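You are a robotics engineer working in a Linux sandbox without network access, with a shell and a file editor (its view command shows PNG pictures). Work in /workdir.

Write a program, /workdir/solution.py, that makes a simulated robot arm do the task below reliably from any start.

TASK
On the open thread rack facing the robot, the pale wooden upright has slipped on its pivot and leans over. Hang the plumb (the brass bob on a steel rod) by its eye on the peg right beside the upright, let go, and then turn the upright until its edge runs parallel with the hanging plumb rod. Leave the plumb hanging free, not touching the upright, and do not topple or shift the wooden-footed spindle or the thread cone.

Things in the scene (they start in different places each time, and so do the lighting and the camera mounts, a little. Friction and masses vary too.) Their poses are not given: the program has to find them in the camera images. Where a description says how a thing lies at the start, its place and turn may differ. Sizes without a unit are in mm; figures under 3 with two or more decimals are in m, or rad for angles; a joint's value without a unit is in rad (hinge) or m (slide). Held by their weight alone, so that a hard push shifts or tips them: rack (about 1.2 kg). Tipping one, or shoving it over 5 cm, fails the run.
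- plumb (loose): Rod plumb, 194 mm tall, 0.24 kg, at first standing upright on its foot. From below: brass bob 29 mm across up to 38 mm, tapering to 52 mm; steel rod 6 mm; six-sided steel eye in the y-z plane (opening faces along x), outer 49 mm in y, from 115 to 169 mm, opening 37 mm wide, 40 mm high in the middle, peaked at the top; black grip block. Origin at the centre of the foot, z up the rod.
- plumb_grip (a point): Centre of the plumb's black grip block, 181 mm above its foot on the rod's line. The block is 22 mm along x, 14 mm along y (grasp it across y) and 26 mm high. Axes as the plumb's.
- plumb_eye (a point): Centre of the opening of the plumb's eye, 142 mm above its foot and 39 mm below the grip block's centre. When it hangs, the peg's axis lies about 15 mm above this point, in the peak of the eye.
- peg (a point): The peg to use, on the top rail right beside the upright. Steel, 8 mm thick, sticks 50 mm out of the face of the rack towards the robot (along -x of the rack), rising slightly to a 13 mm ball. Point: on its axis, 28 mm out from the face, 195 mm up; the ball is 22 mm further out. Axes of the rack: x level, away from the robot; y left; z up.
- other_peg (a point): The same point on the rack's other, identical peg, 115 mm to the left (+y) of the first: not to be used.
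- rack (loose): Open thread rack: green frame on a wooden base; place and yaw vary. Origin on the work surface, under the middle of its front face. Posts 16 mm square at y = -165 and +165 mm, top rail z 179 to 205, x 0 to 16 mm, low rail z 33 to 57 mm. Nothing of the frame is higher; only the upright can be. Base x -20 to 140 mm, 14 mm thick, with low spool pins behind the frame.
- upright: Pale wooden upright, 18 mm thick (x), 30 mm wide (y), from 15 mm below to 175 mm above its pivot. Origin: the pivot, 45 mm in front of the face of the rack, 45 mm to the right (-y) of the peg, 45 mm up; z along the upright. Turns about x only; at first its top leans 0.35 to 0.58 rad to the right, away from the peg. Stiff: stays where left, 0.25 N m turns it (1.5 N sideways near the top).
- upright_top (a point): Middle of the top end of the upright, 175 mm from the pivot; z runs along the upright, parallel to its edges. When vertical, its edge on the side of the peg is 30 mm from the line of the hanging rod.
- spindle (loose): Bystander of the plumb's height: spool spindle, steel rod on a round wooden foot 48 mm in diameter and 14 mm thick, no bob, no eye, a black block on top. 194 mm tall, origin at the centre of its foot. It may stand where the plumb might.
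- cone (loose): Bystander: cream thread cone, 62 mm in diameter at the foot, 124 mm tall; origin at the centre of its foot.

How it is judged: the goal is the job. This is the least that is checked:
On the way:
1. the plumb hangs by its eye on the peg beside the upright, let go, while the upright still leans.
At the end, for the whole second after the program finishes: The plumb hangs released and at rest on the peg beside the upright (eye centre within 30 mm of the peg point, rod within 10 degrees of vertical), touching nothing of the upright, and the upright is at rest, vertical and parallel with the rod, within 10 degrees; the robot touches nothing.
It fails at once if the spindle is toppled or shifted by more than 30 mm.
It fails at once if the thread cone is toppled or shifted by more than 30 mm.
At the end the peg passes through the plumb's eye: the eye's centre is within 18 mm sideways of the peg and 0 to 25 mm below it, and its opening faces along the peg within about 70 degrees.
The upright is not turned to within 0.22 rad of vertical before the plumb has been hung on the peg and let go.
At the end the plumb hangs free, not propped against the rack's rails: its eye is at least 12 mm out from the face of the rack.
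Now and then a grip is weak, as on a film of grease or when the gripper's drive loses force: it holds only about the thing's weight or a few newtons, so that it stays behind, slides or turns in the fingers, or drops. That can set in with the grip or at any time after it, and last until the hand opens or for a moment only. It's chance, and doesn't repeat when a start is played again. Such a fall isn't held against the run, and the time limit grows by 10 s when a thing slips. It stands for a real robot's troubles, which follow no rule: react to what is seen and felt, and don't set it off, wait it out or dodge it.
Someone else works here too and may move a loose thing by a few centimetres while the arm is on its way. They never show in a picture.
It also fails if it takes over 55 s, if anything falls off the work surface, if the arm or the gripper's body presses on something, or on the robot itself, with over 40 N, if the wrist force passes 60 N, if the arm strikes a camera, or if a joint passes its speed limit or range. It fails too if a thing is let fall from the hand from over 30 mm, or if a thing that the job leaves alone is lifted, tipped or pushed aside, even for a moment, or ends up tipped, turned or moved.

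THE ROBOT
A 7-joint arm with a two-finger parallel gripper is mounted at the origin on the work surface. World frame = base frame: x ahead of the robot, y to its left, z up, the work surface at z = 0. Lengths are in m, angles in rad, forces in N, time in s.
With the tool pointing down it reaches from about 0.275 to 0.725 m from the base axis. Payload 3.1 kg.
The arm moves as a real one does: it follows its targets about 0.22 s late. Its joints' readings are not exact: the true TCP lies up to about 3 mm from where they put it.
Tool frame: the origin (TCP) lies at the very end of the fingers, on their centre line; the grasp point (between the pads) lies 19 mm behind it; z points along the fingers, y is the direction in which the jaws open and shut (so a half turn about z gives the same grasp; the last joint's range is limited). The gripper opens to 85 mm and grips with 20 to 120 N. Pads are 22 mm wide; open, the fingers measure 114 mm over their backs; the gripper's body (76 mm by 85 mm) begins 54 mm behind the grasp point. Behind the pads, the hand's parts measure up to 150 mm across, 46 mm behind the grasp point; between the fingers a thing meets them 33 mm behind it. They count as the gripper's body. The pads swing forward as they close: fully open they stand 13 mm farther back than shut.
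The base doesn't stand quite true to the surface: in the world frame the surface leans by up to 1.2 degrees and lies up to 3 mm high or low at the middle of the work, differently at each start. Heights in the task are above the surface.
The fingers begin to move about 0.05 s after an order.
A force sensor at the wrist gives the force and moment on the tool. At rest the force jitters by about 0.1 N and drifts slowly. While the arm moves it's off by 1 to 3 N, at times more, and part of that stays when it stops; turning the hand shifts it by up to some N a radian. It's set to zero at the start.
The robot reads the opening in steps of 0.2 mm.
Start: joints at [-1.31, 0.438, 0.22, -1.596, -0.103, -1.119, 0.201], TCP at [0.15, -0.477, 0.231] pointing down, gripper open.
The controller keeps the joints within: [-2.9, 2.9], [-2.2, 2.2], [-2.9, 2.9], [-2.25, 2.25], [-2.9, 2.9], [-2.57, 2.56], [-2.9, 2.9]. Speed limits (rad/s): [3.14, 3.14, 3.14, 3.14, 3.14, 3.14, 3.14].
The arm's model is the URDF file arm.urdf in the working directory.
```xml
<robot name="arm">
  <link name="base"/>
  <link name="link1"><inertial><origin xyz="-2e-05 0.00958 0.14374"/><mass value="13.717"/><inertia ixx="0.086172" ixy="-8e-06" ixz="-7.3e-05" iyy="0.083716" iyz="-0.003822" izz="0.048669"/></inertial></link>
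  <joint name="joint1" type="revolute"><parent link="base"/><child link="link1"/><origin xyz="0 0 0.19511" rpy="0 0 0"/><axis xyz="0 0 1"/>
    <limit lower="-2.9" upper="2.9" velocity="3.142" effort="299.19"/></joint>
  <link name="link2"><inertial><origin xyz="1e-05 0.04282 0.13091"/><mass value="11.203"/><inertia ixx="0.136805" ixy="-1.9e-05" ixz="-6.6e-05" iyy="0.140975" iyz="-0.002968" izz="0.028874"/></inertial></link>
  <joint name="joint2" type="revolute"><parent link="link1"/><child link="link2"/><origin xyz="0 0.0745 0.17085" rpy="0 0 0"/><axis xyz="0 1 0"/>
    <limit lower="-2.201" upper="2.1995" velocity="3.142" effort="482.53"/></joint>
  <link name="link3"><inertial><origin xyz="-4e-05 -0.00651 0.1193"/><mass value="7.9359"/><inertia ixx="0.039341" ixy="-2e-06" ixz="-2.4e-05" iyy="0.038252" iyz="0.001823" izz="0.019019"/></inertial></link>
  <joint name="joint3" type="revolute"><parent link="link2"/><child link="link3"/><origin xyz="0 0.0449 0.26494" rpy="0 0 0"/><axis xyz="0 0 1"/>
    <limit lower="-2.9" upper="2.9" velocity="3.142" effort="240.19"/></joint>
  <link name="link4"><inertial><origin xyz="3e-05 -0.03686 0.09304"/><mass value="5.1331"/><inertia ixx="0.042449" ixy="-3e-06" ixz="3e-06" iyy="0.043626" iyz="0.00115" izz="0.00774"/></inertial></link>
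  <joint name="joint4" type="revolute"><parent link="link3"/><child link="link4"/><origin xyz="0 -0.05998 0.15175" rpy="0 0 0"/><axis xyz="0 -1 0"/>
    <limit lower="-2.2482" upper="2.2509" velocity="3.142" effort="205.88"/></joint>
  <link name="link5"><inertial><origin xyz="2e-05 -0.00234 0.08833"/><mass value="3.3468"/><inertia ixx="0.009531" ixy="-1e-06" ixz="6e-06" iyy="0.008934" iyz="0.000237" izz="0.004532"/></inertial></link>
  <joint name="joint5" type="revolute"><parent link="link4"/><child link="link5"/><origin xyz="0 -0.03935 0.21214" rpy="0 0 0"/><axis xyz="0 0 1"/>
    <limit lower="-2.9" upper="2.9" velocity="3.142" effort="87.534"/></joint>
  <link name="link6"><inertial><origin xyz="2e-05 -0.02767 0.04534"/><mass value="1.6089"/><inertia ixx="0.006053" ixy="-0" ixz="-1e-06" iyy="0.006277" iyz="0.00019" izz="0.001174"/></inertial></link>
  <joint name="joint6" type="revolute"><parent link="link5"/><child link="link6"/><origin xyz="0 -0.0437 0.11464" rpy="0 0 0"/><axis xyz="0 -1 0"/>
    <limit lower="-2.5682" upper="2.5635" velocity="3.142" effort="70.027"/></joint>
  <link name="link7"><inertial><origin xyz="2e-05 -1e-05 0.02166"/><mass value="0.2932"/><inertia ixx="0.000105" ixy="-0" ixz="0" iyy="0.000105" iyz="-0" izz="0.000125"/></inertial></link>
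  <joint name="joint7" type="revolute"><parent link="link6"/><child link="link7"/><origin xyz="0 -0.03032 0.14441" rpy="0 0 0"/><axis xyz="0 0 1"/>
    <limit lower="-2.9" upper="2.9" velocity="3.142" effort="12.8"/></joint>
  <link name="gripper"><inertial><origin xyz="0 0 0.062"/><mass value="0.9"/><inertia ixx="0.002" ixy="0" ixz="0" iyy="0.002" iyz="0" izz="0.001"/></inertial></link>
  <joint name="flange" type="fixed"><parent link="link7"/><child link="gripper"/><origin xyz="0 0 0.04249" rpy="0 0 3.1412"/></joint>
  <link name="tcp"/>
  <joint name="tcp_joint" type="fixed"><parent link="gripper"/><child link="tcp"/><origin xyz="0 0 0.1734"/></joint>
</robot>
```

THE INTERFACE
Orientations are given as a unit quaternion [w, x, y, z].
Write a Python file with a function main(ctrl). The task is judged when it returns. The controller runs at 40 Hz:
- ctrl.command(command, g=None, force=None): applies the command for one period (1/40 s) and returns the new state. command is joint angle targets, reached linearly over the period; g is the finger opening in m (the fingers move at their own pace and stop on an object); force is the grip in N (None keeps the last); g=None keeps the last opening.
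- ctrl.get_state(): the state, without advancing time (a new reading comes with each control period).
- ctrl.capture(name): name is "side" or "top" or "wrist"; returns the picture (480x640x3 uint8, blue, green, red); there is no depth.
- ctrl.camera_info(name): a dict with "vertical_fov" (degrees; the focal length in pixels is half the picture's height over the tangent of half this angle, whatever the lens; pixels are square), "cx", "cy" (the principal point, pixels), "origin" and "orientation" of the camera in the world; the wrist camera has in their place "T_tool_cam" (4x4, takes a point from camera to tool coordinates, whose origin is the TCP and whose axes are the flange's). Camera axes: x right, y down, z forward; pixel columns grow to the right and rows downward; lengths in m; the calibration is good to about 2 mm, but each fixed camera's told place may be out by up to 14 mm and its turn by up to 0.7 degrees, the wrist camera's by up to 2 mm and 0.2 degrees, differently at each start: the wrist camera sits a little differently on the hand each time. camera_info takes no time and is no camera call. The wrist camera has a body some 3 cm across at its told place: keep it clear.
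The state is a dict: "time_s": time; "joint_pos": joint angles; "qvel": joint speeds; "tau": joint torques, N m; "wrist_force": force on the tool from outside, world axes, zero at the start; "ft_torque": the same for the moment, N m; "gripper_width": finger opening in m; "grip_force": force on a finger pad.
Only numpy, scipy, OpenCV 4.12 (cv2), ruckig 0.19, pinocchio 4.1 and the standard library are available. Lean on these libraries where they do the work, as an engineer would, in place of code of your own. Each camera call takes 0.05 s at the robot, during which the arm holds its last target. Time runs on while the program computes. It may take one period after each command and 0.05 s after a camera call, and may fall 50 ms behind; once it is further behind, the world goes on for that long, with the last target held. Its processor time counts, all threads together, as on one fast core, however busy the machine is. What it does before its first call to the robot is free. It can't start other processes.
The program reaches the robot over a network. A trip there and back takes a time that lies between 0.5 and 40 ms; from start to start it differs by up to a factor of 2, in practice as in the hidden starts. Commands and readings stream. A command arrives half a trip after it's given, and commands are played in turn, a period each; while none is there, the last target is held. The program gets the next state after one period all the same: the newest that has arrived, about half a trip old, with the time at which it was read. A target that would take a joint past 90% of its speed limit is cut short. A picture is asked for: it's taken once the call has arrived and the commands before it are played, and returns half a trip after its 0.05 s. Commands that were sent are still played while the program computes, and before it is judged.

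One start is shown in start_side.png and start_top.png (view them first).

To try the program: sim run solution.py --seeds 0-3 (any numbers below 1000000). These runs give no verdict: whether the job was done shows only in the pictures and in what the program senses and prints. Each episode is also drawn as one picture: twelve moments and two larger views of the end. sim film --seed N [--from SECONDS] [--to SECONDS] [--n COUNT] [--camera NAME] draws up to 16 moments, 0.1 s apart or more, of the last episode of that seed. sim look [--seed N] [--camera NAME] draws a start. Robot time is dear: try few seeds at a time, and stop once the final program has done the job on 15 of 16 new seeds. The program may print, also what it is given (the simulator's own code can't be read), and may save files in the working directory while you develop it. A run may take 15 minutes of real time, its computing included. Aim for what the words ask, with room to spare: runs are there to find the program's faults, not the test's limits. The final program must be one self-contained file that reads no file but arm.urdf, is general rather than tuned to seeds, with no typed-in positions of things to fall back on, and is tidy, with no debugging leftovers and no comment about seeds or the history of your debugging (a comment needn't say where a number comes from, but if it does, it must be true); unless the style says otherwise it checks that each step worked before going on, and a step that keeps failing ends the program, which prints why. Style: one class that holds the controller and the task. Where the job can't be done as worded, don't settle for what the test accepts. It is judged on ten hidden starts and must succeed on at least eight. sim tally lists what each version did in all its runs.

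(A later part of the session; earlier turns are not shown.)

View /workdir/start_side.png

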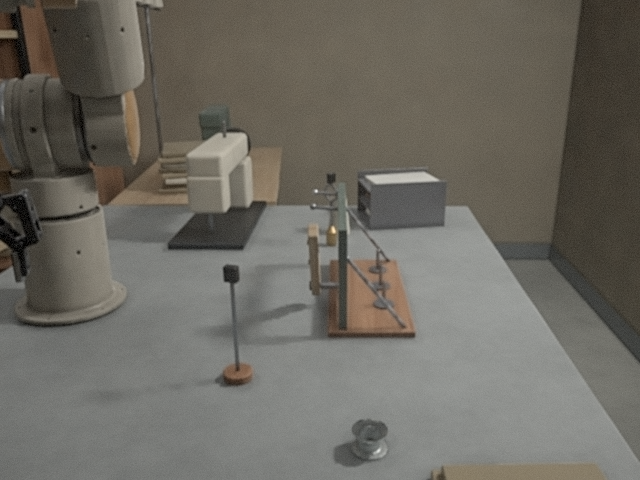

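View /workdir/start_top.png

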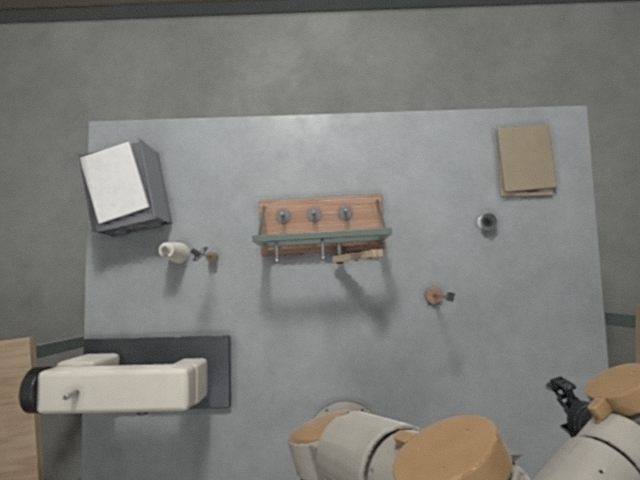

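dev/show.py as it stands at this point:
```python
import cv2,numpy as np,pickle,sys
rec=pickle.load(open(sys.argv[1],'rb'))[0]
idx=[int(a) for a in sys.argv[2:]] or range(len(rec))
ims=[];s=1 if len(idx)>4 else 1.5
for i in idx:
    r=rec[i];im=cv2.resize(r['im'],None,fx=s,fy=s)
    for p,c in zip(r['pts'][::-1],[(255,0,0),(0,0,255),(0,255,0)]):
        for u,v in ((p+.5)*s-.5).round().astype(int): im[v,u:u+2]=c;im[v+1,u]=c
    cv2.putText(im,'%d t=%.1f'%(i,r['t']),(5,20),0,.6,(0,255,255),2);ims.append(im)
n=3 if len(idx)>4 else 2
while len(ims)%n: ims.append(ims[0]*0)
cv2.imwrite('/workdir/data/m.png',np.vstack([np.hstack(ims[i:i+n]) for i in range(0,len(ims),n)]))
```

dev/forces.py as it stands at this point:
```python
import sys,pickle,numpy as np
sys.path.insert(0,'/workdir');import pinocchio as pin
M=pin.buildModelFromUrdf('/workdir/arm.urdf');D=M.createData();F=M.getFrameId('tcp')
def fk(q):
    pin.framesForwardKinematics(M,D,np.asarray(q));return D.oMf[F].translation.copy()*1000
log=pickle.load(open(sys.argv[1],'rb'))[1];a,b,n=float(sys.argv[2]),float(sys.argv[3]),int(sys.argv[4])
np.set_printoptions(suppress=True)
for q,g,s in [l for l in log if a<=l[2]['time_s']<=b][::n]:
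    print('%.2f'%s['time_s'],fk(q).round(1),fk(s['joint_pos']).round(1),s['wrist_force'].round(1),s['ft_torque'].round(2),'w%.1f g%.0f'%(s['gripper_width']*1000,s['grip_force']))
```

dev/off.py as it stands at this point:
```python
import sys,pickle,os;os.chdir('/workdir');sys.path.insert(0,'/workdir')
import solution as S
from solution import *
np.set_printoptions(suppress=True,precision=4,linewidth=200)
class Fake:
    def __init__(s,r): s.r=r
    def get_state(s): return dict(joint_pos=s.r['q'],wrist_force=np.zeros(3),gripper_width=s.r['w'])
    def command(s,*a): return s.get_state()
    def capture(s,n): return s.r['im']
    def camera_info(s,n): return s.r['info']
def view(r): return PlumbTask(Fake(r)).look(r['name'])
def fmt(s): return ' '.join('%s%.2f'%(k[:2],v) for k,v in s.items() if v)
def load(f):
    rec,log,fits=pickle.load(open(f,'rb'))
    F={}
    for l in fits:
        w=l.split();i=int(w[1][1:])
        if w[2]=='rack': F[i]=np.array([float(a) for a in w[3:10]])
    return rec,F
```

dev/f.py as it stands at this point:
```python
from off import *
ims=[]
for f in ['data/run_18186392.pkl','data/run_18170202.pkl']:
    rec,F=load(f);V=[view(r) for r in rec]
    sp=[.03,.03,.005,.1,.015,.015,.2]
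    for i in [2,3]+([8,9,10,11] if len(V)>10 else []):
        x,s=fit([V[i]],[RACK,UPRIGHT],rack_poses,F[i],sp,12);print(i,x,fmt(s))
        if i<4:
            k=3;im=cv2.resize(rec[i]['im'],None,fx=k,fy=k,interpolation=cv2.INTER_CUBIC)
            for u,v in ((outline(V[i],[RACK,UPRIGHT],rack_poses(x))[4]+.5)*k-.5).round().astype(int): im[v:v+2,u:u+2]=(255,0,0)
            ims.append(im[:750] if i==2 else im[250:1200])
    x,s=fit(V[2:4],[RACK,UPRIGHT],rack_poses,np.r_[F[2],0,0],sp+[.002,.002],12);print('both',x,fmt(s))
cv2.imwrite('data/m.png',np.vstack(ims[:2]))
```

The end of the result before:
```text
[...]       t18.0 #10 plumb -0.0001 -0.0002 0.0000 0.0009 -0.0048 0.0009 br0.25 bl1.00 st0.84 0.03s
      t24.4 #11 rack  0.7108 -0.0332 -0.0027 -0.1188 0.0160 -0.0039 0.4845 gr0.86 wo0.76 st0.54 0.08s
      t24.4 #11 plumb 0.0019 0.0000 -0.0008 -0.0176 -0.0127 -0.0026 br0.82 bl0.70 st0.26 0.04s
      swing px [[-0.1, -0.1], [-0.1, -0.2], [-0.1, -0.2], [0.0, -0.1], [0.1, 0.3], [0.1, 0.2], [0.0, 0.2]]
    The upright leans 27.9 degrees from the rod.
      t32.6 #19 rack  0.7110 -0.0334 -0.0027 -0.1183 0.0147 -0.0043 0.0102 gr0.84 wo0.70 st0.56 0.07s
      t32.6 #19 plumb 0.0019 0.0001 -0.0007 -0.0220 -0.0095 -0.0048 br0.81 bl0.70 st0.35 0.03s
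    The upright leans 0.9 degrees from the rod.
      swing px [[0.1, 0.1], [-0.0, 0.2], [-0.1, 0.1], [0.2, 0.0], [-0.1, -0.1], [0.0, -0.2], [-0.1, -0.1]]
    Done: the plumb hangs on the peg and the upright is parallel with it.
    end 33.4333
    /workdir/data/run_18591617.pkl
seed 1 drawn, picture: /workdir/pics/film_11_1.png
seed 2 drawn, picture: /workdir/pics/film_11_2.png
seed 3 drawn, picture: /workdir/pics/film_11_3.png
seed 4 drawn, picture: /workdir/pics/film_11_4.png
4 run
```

```bash
cd /workdir; python3 dev/show.py data/run_18596937.pkl 6 13 14 22;  cp data/m.png data/m2.png; python3 dev/show.py data/run_18604479.pkl 2 3 4 8; python3 dev/forces.py data/run_18596937.pkl 35.8 39.6 4;  python3 dev/forces.py data/run_18596937.pkl 27 31 4
```

View /workdir/data/m.png

View /workdir/data/m2.png

```text
35.80 [438.7 -71.8 206.4] [441.2 -71.2 233.5] [-1.   0.8  1.4] [-0.01 -0.01  0.01] w0.0 g0
35.90 [438.7 -71.7 196.2] [439.7 -71.1 222. ] [-1.3  1.6 -0. ] [-0.02  0.01  0.01] w0.0 g0
36.00 [438.7 -71.6 190.3] [439.  -71.  210.1] [-1.4  1.   0.9] [-0.02  0.01  0.02] w0.0 g0
36.10 [438.7 -71.6 188.4] [438.8 -70.9 200.1] [-2.1  1.8 -1. ] [-0.02 -0.    0.  ] w0.0 g0
36.20 [438.7 -71.6 188.4] [438.6 -70.8 193.4] [-1.5  1.2 -0.4] [-0.    0.01  0.01] w0.0 g0
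36.30 [438.8 -70.7 188.6] [438.8 -70.9 190.4] [-1.9  1.2 -0.3] [-0.01  0.    0.01] w0.0 g0
36.40 [439.1 -68.  189.3] [439.1 -70.9 189.4] [-2.1  1.  -0.2] [-0.01 -0.    0.01] w0.0 g0
36.50 [439.6 -63.5 190.4] [439.  -71.3 189.3] [-2.1  0.8  0. ] [-0.02  0.    0.01] w0.0 g0
36.60 [440.3 -58.5 191.7] [438.9 -70.9 189.2] [-1.8  0.  -0.1] [-0.07  0.01  0.01] w0.0 g0
36.70 [440.9 -53.6 192.9] [439.6 -66.7 189.3] [-1.4  1.2  0.6] [-0.02  0.    0.02] w0.0 g0
36.80 [441.5 -48.6 194.2] [440.2 -61.2 189.3] [-1.1  1.3 -0.2] [-0.01 -0.03  0.01] w0.0 g0
36.90 [442.1 -43.6 195.5] [439.1 -56.4 189.8] [-2.1 -2.7  1.8] [-0.66  0.05  0.01] w-0.0 g2
37.00 [442.7 -38.6 196.7] [438.9 -50.9 191.5] [-2.9 -1.5  2.4] [-0.59  0.25  0.02] w-0.0 g2
37.10 [443.3 -33.6 198. ] [440.1 -45.7 193.7] [-3.1 -1.6  2.3] [-0.49  0.47  0.03] w-0.0 g1
37.20 [443.9 -28.7 199.3] [441.5 -40.5 195.6] [-4.1 -2.   1.6] [-0.47  0.45  0.02] w-0.0 g1
37.30 [444.5 -23.7 200.5] [442.7 -35.3 197.2] [-3.4 -1.9  2.5] [-0.47  0.35  0.02] w-0.0 g1
37.40 [445.1 -18.7 201.8] [443.6 -30.4 198.7] [-3.3 -0.8  2.4] [-0.47  0.27  0.02] w-0.0 g1
37.50 [445.7 -13.7 203.1] [444.4 -25.4 200.1] [-2.4 -1.6  2.5] [-0.46  0.2   0.02] w-0.0 g1
37.60 [446.4  -8.7 204.3] [445.1 -20.4 201.4] [-1.6 -1.8  2.7] [-0.44  0.1   0.01] w-0.0 g1
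37.70 [447.   -3.7 205.6] [445.8 -15.4 202.7] [-2.  -1.6  2.6] [-0.43  0.02 -0.  ] w-0.0 g1
37.80 [447.5   0.7 206.7] [446.5 -10.3 204. ] [-0.9 -0.9  2. ] [-0.4  -0.11 -0.01] w0.0 g1
37.90 [447.8   3.4 207.4] [447.1  -5.3 205.1] [-0.8 -0.6  0.8] [-0.36 -0.26 -0.02] w0.0 g1
38.00 [448.    4.3 207.7] [447.3  -0.9 206.1] [-0.7 -0.6  0.2] [-0.32 -0.17 -0.01] w0.0 g1
38.10 [448.    4.3 207.7] [447.5   2.1 206.9] [-1.2 -0.7 -1.4] [-0.3  -0.08 -0.01] w0.0 g1
38.20 [448.    4.3 207.7] [447.6   3.5 207.2] [-1.6 -0.2 -1.7] [-0.3  -0.04 -0.01] w0.0 g1
38.30 [447.9   4.1 207.7] [447.6   4.  207.4] [-1.9 -0.5 -1.5] [-0.3  0.  -0. ] w0.0 g1
38.40 [447.7   2.1 207.6] [447.6   4.1 207.5] [-1.8 -0.5 -1.3] [-0.29  0.04  0.  ] w0.0 g1
38.50 [447.3  -1.4 207.6] [447.6   4.1 207.5] [-2.2 -0.4 -1.3] [-0.27  0.07  0.01] w0.0 g1
38.60 [447.   -3.4 207.6] [447.7   4.1 207.7] [-2.1  0.1 -1.3] [-0.28  0.08  0.01] w0.0 g1
38.70 [447.   -3.6 207.6] [448.    2.5 208.1] [-2.   1.2  0. ] [-0.01  0.    0.01] w0.0 g0
38.80 [447.   -3.8 208.7] [448.   -0.3 208.3] [-1.6  1.7 -0.5] [-0.03  0.    0.02] w0.0 g0
38.90 [446.9  -4.5 213.4] [448.   -1.9 208.4] [-1.9  1.2  0.1] [-0.02  0.01  0.01] w0.0 g0
39.00 [446.8  -5.9 222.3] [447.5  -2.8 209.1] [-1.3  1.4 -0.2] [-0.02 -0.03  0.01] w0.0 g0
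39.10 [446.6  -7.6 234. ] [444.7  -4.1 212.1] [-1.9  0.8 -1.6] [-0.02  0.05  0.01] w0.0 g0
39.20 [446.4  -9.4 245.4] [445.5  -5.2 220.3] [-1.9  1.1 -0.3] [-0.01  0.    0.  ] w0.0 g0
39.30 [446.3 -10.6 253.3] [446.4  -6.7 231.2] [-1.8  0.8 -0.2] [-0.01  0.01  0.01] w0.0 g0
39.40 [446.2 -11.1 256.9] [446.8  -8.3 241.8] [-1.6  1.4  0.4] [-0.01  0.02  0.01] w0.0 g0
39.50 [446.2 -11.2 257.5] [446.9  -9.9 250. ] [-2.   0.7  0.5] [-0.02  0.01  0.01] w0.0 g0
39.60 [446.1 -10.9 257.7] [446.7 -10.7 254.4] [-2.3  0.8  0.3] [-0.02  0.01  0.02] w2.4 g0
27.01 [473.6  73.  224.6] [473.3  73.2 226.3] [-0.6  0.8 -2. ] [-0.    0.02 -0.02] w12.8 g62
27.11 [473.6  73.  220.7] [473.3  73.1 226.1] [-0.6  0.7 -2.1] [ 0.    0.03 -0.  ] w12.8 g62
27.21 [473.6  73.1 217.2] [473.1  73.  225.3] [-0.3  0.7 -2.2] [-0.02  0.06 -0.  ] w12.8 g62
27.31 [473.6  73.1 216.2] [475.3  73.6 223.1] [ 0.5  1.3 -1.7] [ 0.04 -0.16 -0.01] w12.8 g62
27.41 [473.6  73.1 216.2] [474.1  73.3 219.3] [-1.1  0.5 -2.2] [-0.01  0.06 -0.  ] w12.8 g62
27.51 [473.6  73.1 216.2] [473.5  73.2 217.3] [-0.5  0.8 -2.1] [ 0.01  0.03 -0.01] w12.8 g62
27.61 [473.6  73.1 216.2] [473.8  73.2 216.8] [-0.4  0.4 -2.2] [ 0.    0.02 -0.  ] w12.8 g62
27.71 [473.6  73.1 216.2] [473.8  73.2 216.7] [-0.1  0.8 -1.9] [-0.01  0.03  0.  ] w12.8 g62
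27.81 [473.6  73.1 216.1] [473.7  73.2 216.5] [-0.2  0.6 -2. ] [-0.    0.03 -0.01] w12.8 g62
27.91 [473.6  73.1 215.6] [473.7  73.2 216.4] [-0.3  0.8 -1.7] [-0.01  0.03  0.  ] w12.8 g62
28.01 [473.6  73.1 215. ] [473.7  73.2 216.1] [-0.   0.9 -2. ] [ 0.    0.03 -0.  ] w12.8 g62
28.11 [473.6  73.1 214.4] [473.6  73.2 215.7] [-0.2  0.9 -1.9] [-0.    0.03 -0.01] w12.8 g62
28.21 [473.6  73.1 213.8] [473.6  73.1 215.1] [-0.1  0.8 -1.9] [-0.01  0.03 -0.  ] w12.8 g62
28.31 [473.6  73.1 213.2] [473.6  73.1 214.5] [-0.4  0.7 -2.1] [ 0.    0.03 -0.  ] w12.8 g62
28.41 [473.6  73.1 212.6] [473.6  73.1 213.9] [-0.2  0.9 -1.9] [-0.    0.03 -0.  ] w12.8 g62
28.51 [473.6  73.1 212. ] [473.6  73.1 213.3] [ 0.   0.7 -2.2] [ 0.01  0.03 -0.  ] w12.8 g62
28.61 [473.6  73.1 211.4] [473.6  73.1 212.8] [ 0.1  0.8 -2.3] [0.01 0.03 0.  ] w12.8 g62
28.71 [473.6  73.1 210.8] [473.6  73.1 212.2] [ 0.4  0.4 -2. ] [-0.01  0.03  0.  ] w12.8 g62
28.81 [473.6  73.1 210.2] [473.6  73.1 211.6] [ 0.4  0.6 -1.7] [-0.    0.03 -0.01] w12.8 g62
28.91 [473.6  73.1 209.6] [473.6  73.1 211. ] [-0.2  1.  -1.8] [-0.01  0.03  0.  ] w12.8 g62
29.01 [473.6  73.2 209. ] [473.6  73.1 210.4] [ 0.   0.9 -2. ] [-0.    0.03 -0.  ] w12.8 g62
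29.11 [473.5  73.2 208.4] [473.6  73.1 209.8] [ 0.   0.6 -2.1] [-0.    0.03 -0.  ] w12.8 g62
29.21 [473.5  73.2 207.8] [473.6  73.1 209.2] [-0.3  0.3 -1.8] [ 0.01  0.03 -0.  ] w12.8 g62
29.31 [473.5  73.2 207.2] [473.6  73.1 208.6] [-0.4  0.7 -2.2] [ 0.    0.03 -0.01] w12.8 g62
29.41 [473.5  73.2 206.6] [473.7  73.1 208.1] [-0.7  0.6 -0.2] [-0.02  0.06 -0.  ] w12.8 g62
29.51 [473.7  73.1 208. ] [473.9  73.1 207.8] [-1.1  0.6  3.9] [-0.05  0.14 -0.01] w12.8 g62
29.61 [473.7  73.1 208. ] [474.   73.  207.7] [-1.   0.5  4.6] [-0.06  0.11 -0.  ] w12.8 g62
29.71 [473.7  73.1 208. ] [473.7  73.1 207.4] [-1.1  0.7  0.2] [-0.01  0.06 -0.01] w14.7 g0
29.81 [473.7  73.1 208. ] [473.8  73.1 207.5] [-0.7  0.6  0.4] [-0.02  0.02 -0.01] w16.1 g0
29.91 [473.7  73.1 208. ] [473.8  73.1 207.5] [-0.8  0.6  0. ] [-0.01  0.03 -0.  ] w17.7 g0
30.01 [473.7  73.1 208. ] [473.8  73.1 207.5] [-0.8  0.6  0.4] [-0.01  0.02 -0.01] w31.1 g0
30.11 [473.7  73.1 208. ] [473.8  73.1 207.5] [-0.7  0.5  0.2] [-0.01  0.02 -0.01] w36.0 g0
30.21 [473.7  73.1 208.1] [473.8  73.1 207.5] [-0.7  0.7  0.2] [-0.01  0.02 -0.01] w36.0 g0
30.31 [473.7  73.1 209.9] [473.8  73.1 207.5] [-0.6  0.5  0.2] [-0.01  0.02 -0.01] w36.0 g0
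30.41 [473.7  73.  215.6] [473.7  73.1 207.5] [-0.3  0.8  0.2] [-0.   -0.01 -0.01] w36.0 g0
30.51 [473.7  72.9 225.6] [471.4  72.5 207.6] [-0.8  0.6 -0.5] [-0.01  0.04 -0.01] w36.0 g0
30.61 [473.7  72.9 237.5] [471.   72.4 211.6] [-0.6  1.  -0.9] [-0.01  0.03 -0.01] w36.0 g0
30.71 [473.6  72.8 248.2] [472.5  72.8 221.9] [-1.6  0.2 -0.3] [-0.    0.   -0.01] w36.0 g0
30.81 [473.6  72.8 255.1] [473.5  73.1 233.8] [0.  0.4 0.5] [-0.01  0.02  0.  ] w36.0 g0
30.91 [473.6  72.7 257.8] [474.   73.2 244.4] [0.  0.1 0.4] [-0.01  0.02 -0.  ] w36.0 g0
```

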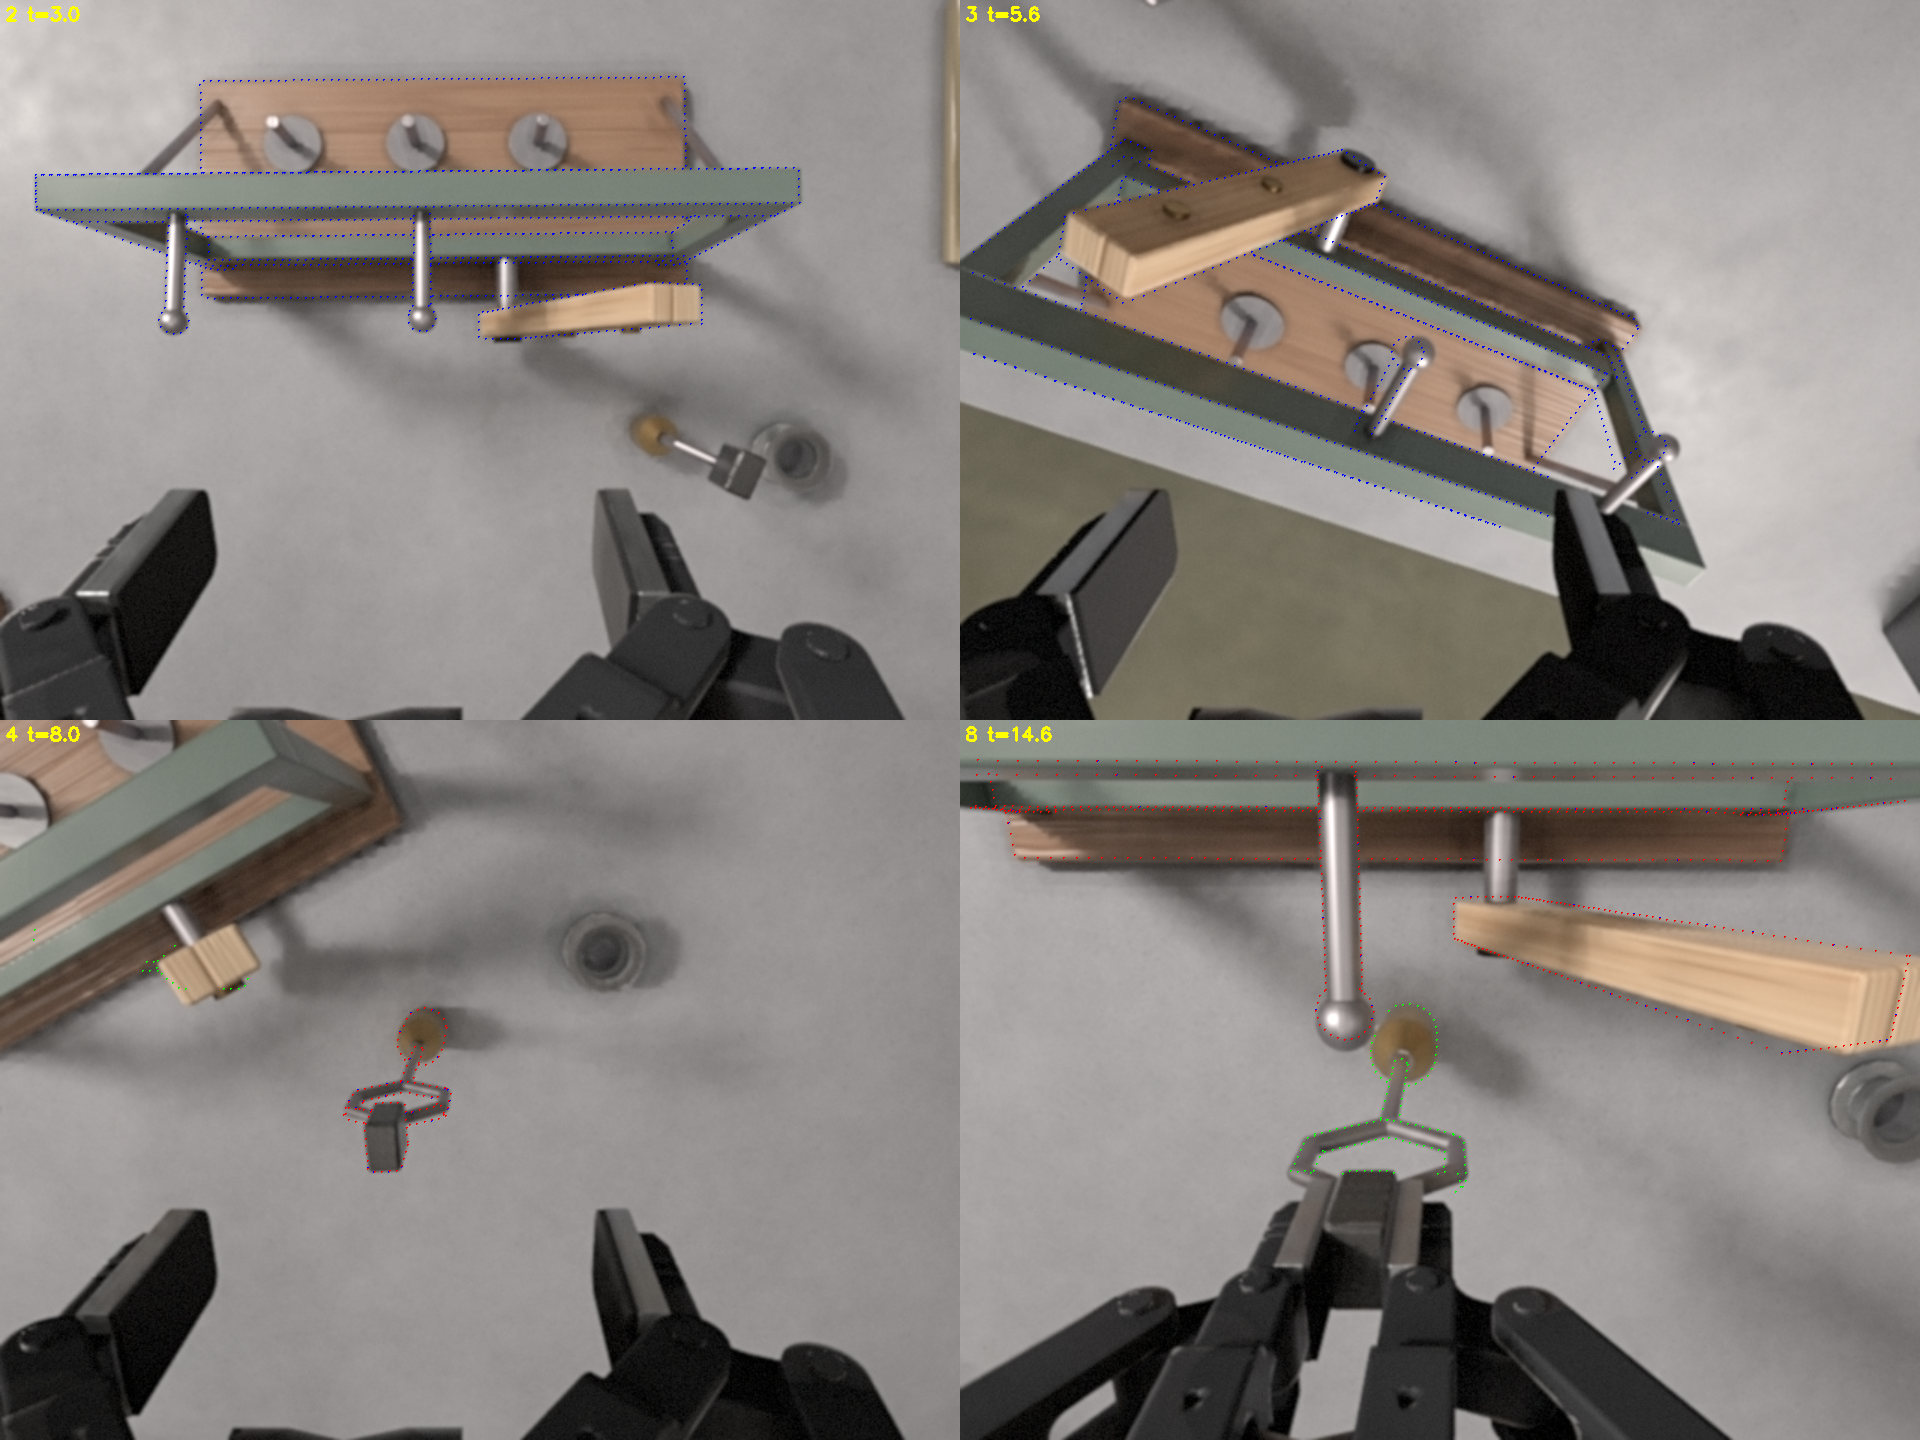

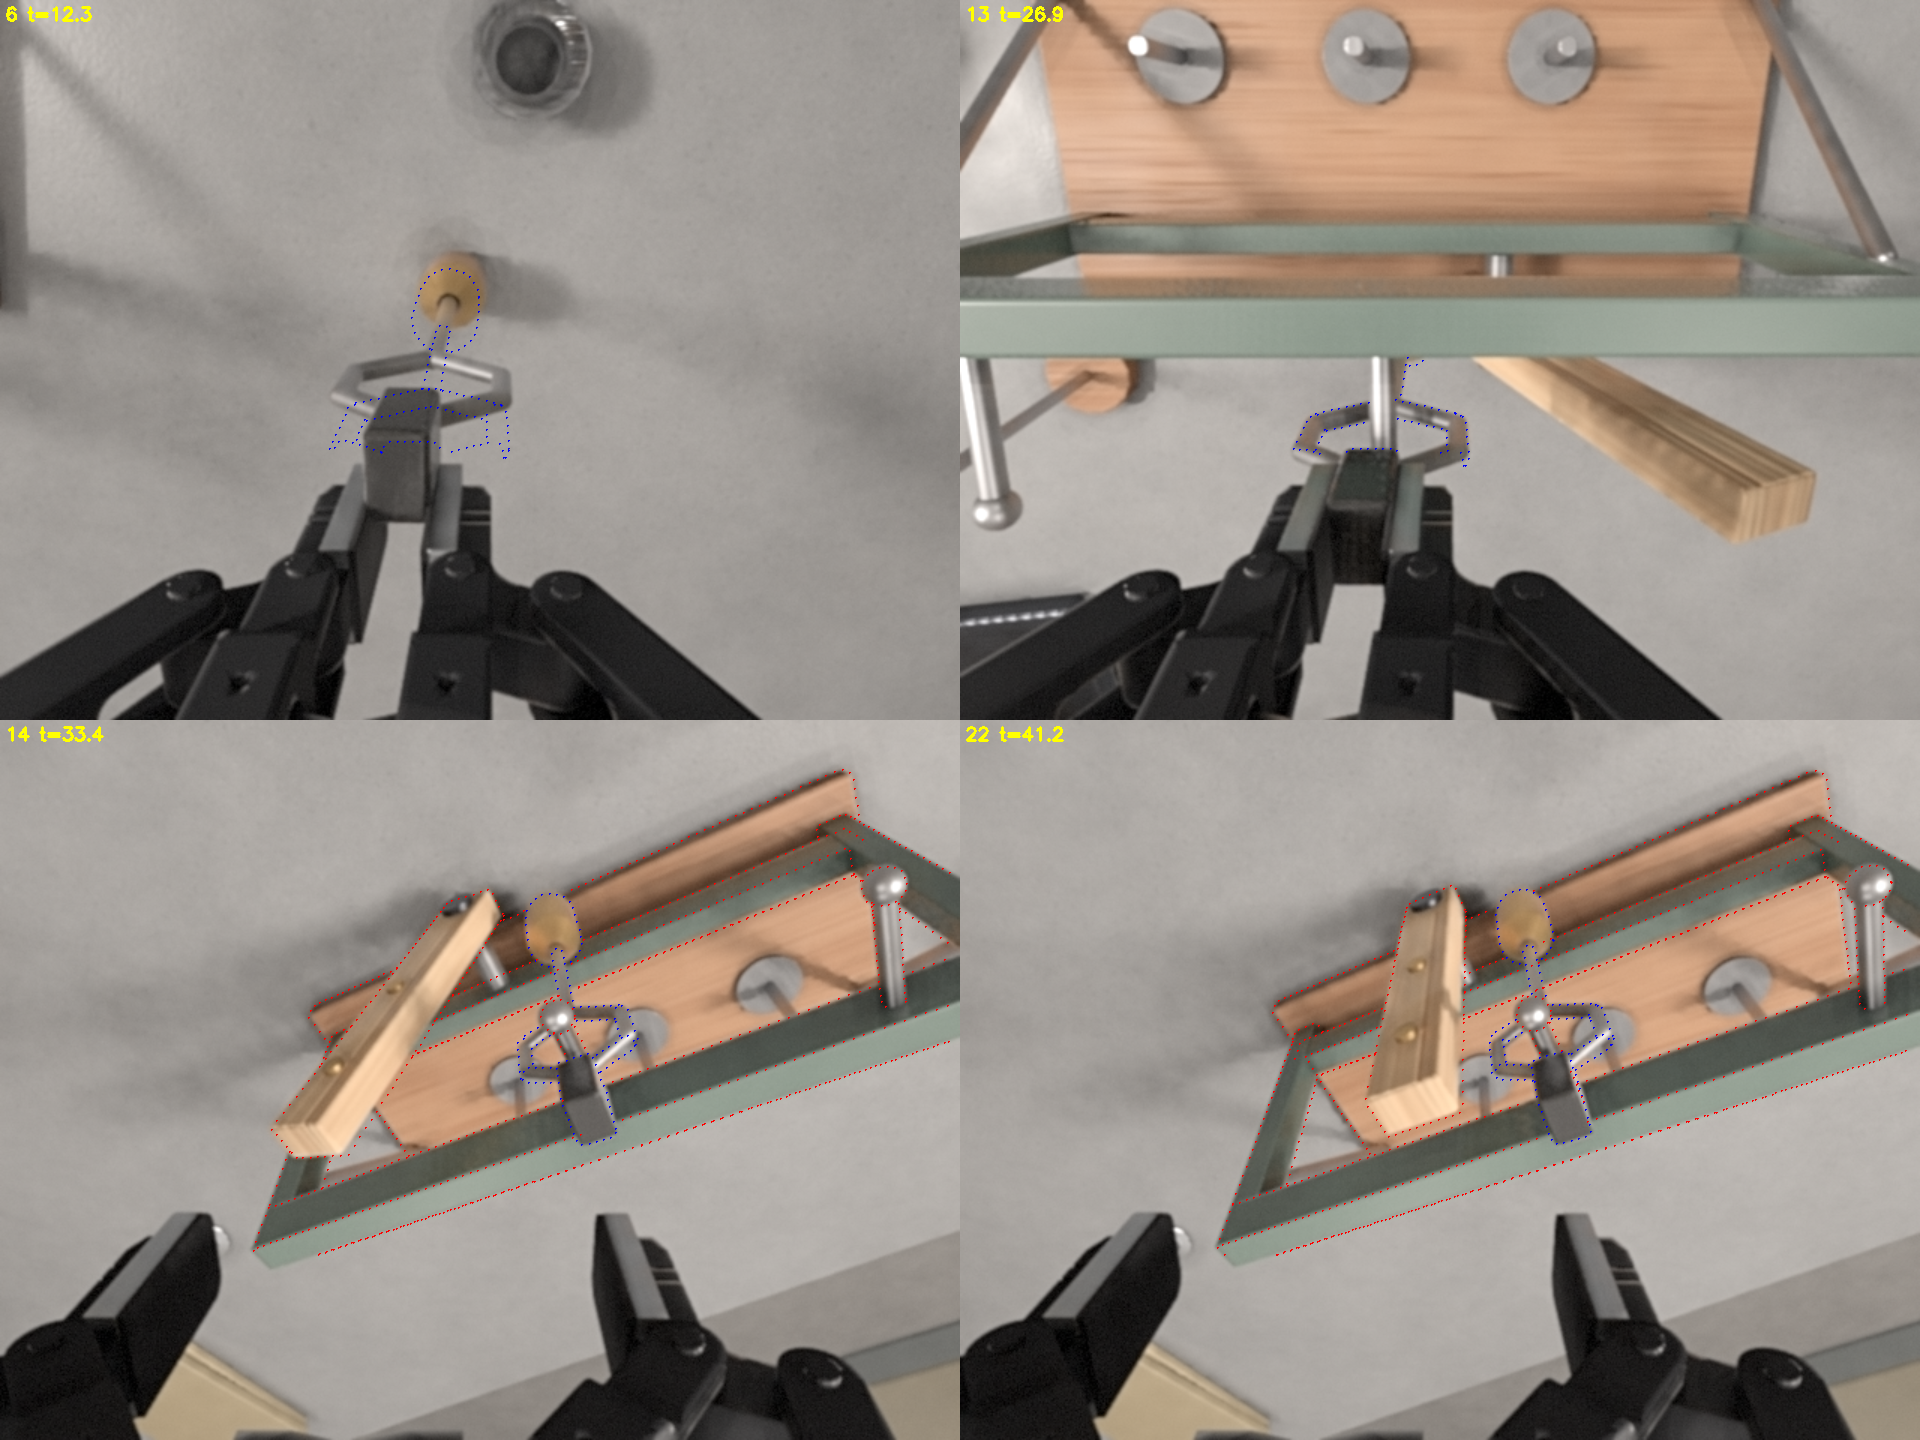

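```bash
cd /workdir; cat > dev/f.py <<'E'
from off import *
import glob
for f in ['data/run_18599475.pkl','data/run_18596937.pkl','data/run_18604479.pkl','data/run_18591617.pkl']:
    rec,F=load(f);V=[view(r) for r in rec[:4]];print(f)
    sp=[.03,.03,.005,.1,.015,.015,.2]
    xs=[]
    for i in [2,3]:
        x,s=fit([V[i]],[RACK,UPRIGHT],rack_poses,F[2],sp,24);print(i,x,fmt(s),apply(rack_poses(x)[0],PEG));xs.append(x)
        x,s=fit([V[i]],[RACK,UPRIGHT],rack_poses,x,sp,8);print(i,x,fmt(s),apply(rack_poses(x)[0],PEG))
    x,s=fit(V[2:4],[RACK,UPRIGHT],rack_poses,np.r_[F[2],0,0],sp+[.003,.003],24);print('both',x,fmt(s))
    x,s=fit(V[2:4],[RACK,UPRIGHT],rack_poses,np.r_[F[2],0,0],sp+[.01,.01],24);print('both',x,fmt(s))
    x,s=fit(V[2:4],[RACK,UPRIGHT],rack_poses,x,sp+[.01,.01],8);print('both',x,fmt(s))
E
cd dev; python3 f.py
```

```text
data/run_18599475.pkl
2 [ 0.6466  0.0753 -0.0033  0.143   0.0225  0.003   0.4051] gr0.84 wo0.89 st0.79 [0.6234 0.0714 0.1923]
2 [ 0.6466  0.0753 -0.0033  0.143   0.0225  0.0031  0.4049] gr0.84 wo0.88 st0.79 [0.6234 0.0714 0.1923]
3 [ 0.6529  0.0719 -0.0033  0.1405  0.014  -0.0012  0.4198] gr0.85 wo0.71 st0.67 [0.6279 0.0686 0.1921]
3 [ 0.653   0.0719 -0.0032  0.1405  0.0135 -0.0014  0.4196] gr0.85 wo0.71 st0.67 [0.6278 0.0686 0.1921]
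both [ 0.649   0.0731 -0.0036  0.1414  0.0212  0.0012  0.4177  0.0017  0.0024] gr0.84 wo0.70 st0.75
both [ 0.649   0.0731 -0.0036  0.1415  0.0213  0.0013  0.4176  0.0017  0.0024] gr0.84 wo0.71 st0.74
both [ 0.649   0.0731 -0.0036  0.1415  0.0212  0.0012  0.4176  0.0017  0.0024] gr0.85 wo0.72 st0.74
data/run_18596937.pkl
2 [ 0.4986  0.0712 -0.0026 -0.1205  0.006   0.0075  0.3872] gr0.79 wo0.87 st0.55 [0.4718 0.073  0.1925]
2 [ 0.4986  0.0712 -0.0026 -0.1205  0.006   0.0075  0.3872] gr0.79 wo0.87 st0.55 [0.4718 0.073  0.1925]
3 [ 0.5028  0.0712 -0.0016 -0.1185 -0.0012  0.0138  0.3822] gr0.91 wo0.74 st0.67 [0.4744 0.0719 0.1933]
3 [ 0.5028  0.0712 -0.0015 -0.1181 -0.0016  0.0142  0.3815] gr0.91 wo0.75 st0.69 [0.4744 0.0718 0.1934]
both [ 0.5005  0.0717 -0.0025 -0.1201  0.005   0.0114  0.3867  0.0016 -0.0003] gr0.87 wo0.76 st0.61
both [ 0.5005  0.0717 -0.0025 -0.1201  0.005   0.0113  0.3869  0.0016 -0.0004] gr0.87 wo0.76 st0.61
both [ 0.5005  0.0717 -0.0025 -0.12    0.005   0.0115  0.3867  0.0016 -0.0003] gr0.87 wo0.75 st0.60
data/run_18604479.pkl
2 [ 0.6686 -0.0929 -0.0021  0.0301 -0.0113  0.0067  0.4201] gr0.80 wo0.85 st0.55 [ 0.6384 -0.0951  0.1926]
2 [ 0.6686 -0.0929 -0.0021  0.0301 -0.0113  0.0067  0.4199] gr0.80 wo0.85 st0.55 [ 0.6384 -0.0951  0.1926]
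3 [ 0.6739 -0.0964 -0.0031  0.0338 -0.0194  0.0138  0.4063] gr0.78 wo0.68 st0.40 [ 0.6422 -0.1002  0.1913]
3 [ 0.6738 -0.0964 -0.003   0.0342 -0.0196  0.0143  0.4057] gr0.78 wo0.68 st0.43 [ 0.6422 -0.1003  0.1914]
both [ 0.6721 -0.0967 -0.0053  0.0314 -0.014   0.0111  0.4105  0.002   0.0015] gr0.76 wo0.68 st0.31
both [ 0.6721 -0.0967 -0.0053  0.0314 -0.014   0.0111  0.4105  0.002   0.0015] gr0.75 wo0.68 st0.31
both [ 0.6721 -0.0968 -0.0053  0.0314 -0.014   0.0111  0.4106  0.002   0.0015] gr0.76 wo0.68 st0.33
data/run_18591617.pkl
2 [ 0.7099 -0.0327 -0.0016 -0.1209  0.0163 -0.0064  0.4833] gr0.92 wo0.88 st0.82 [ 0.6854 -0.0284  0.1938]
2 [ 0.7099 -0.0327 -0.0016 -0.1209  0.0163 -0.0064  0.4834] gr0.92 wo0.88 st0.82 [ 0.6854 -0.0284  0.1938]
3 [ 0.7107 -0.0348 -0.0024 -0.1183  0.0115 -0.0045  0.4806] gr0.78 wo0.76 st0.69 [ 0.6853 -0.0309  0.193 ]
3 [ 0.7107 -0.0348 -0.0023 -0.1183  0.0114 -0.0045  0.4805] gr0.78 wo0.75 st0.69 [ 0.6852 -0.0309  0.193 ]
both [ 0.7105 -0.0336 -0.0023 -0.1204  0.0152 -0.0051  0.4843  0.0003  0.0011] gr0.90 wo0.83 st0.76
both [ 0.7105 -0.0336 -0.0023 -0.1204  0.0152 -0.0051  0.4843  0.0004  0.0011] gr0.90 wo0.83 st0.76
both [ 0.7105 -0.0336 -0.0024 -0.1204  0.0152 -0.005   0.4847  0.0004  0.0011] gr0.90 wo0.84 st0.76
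```

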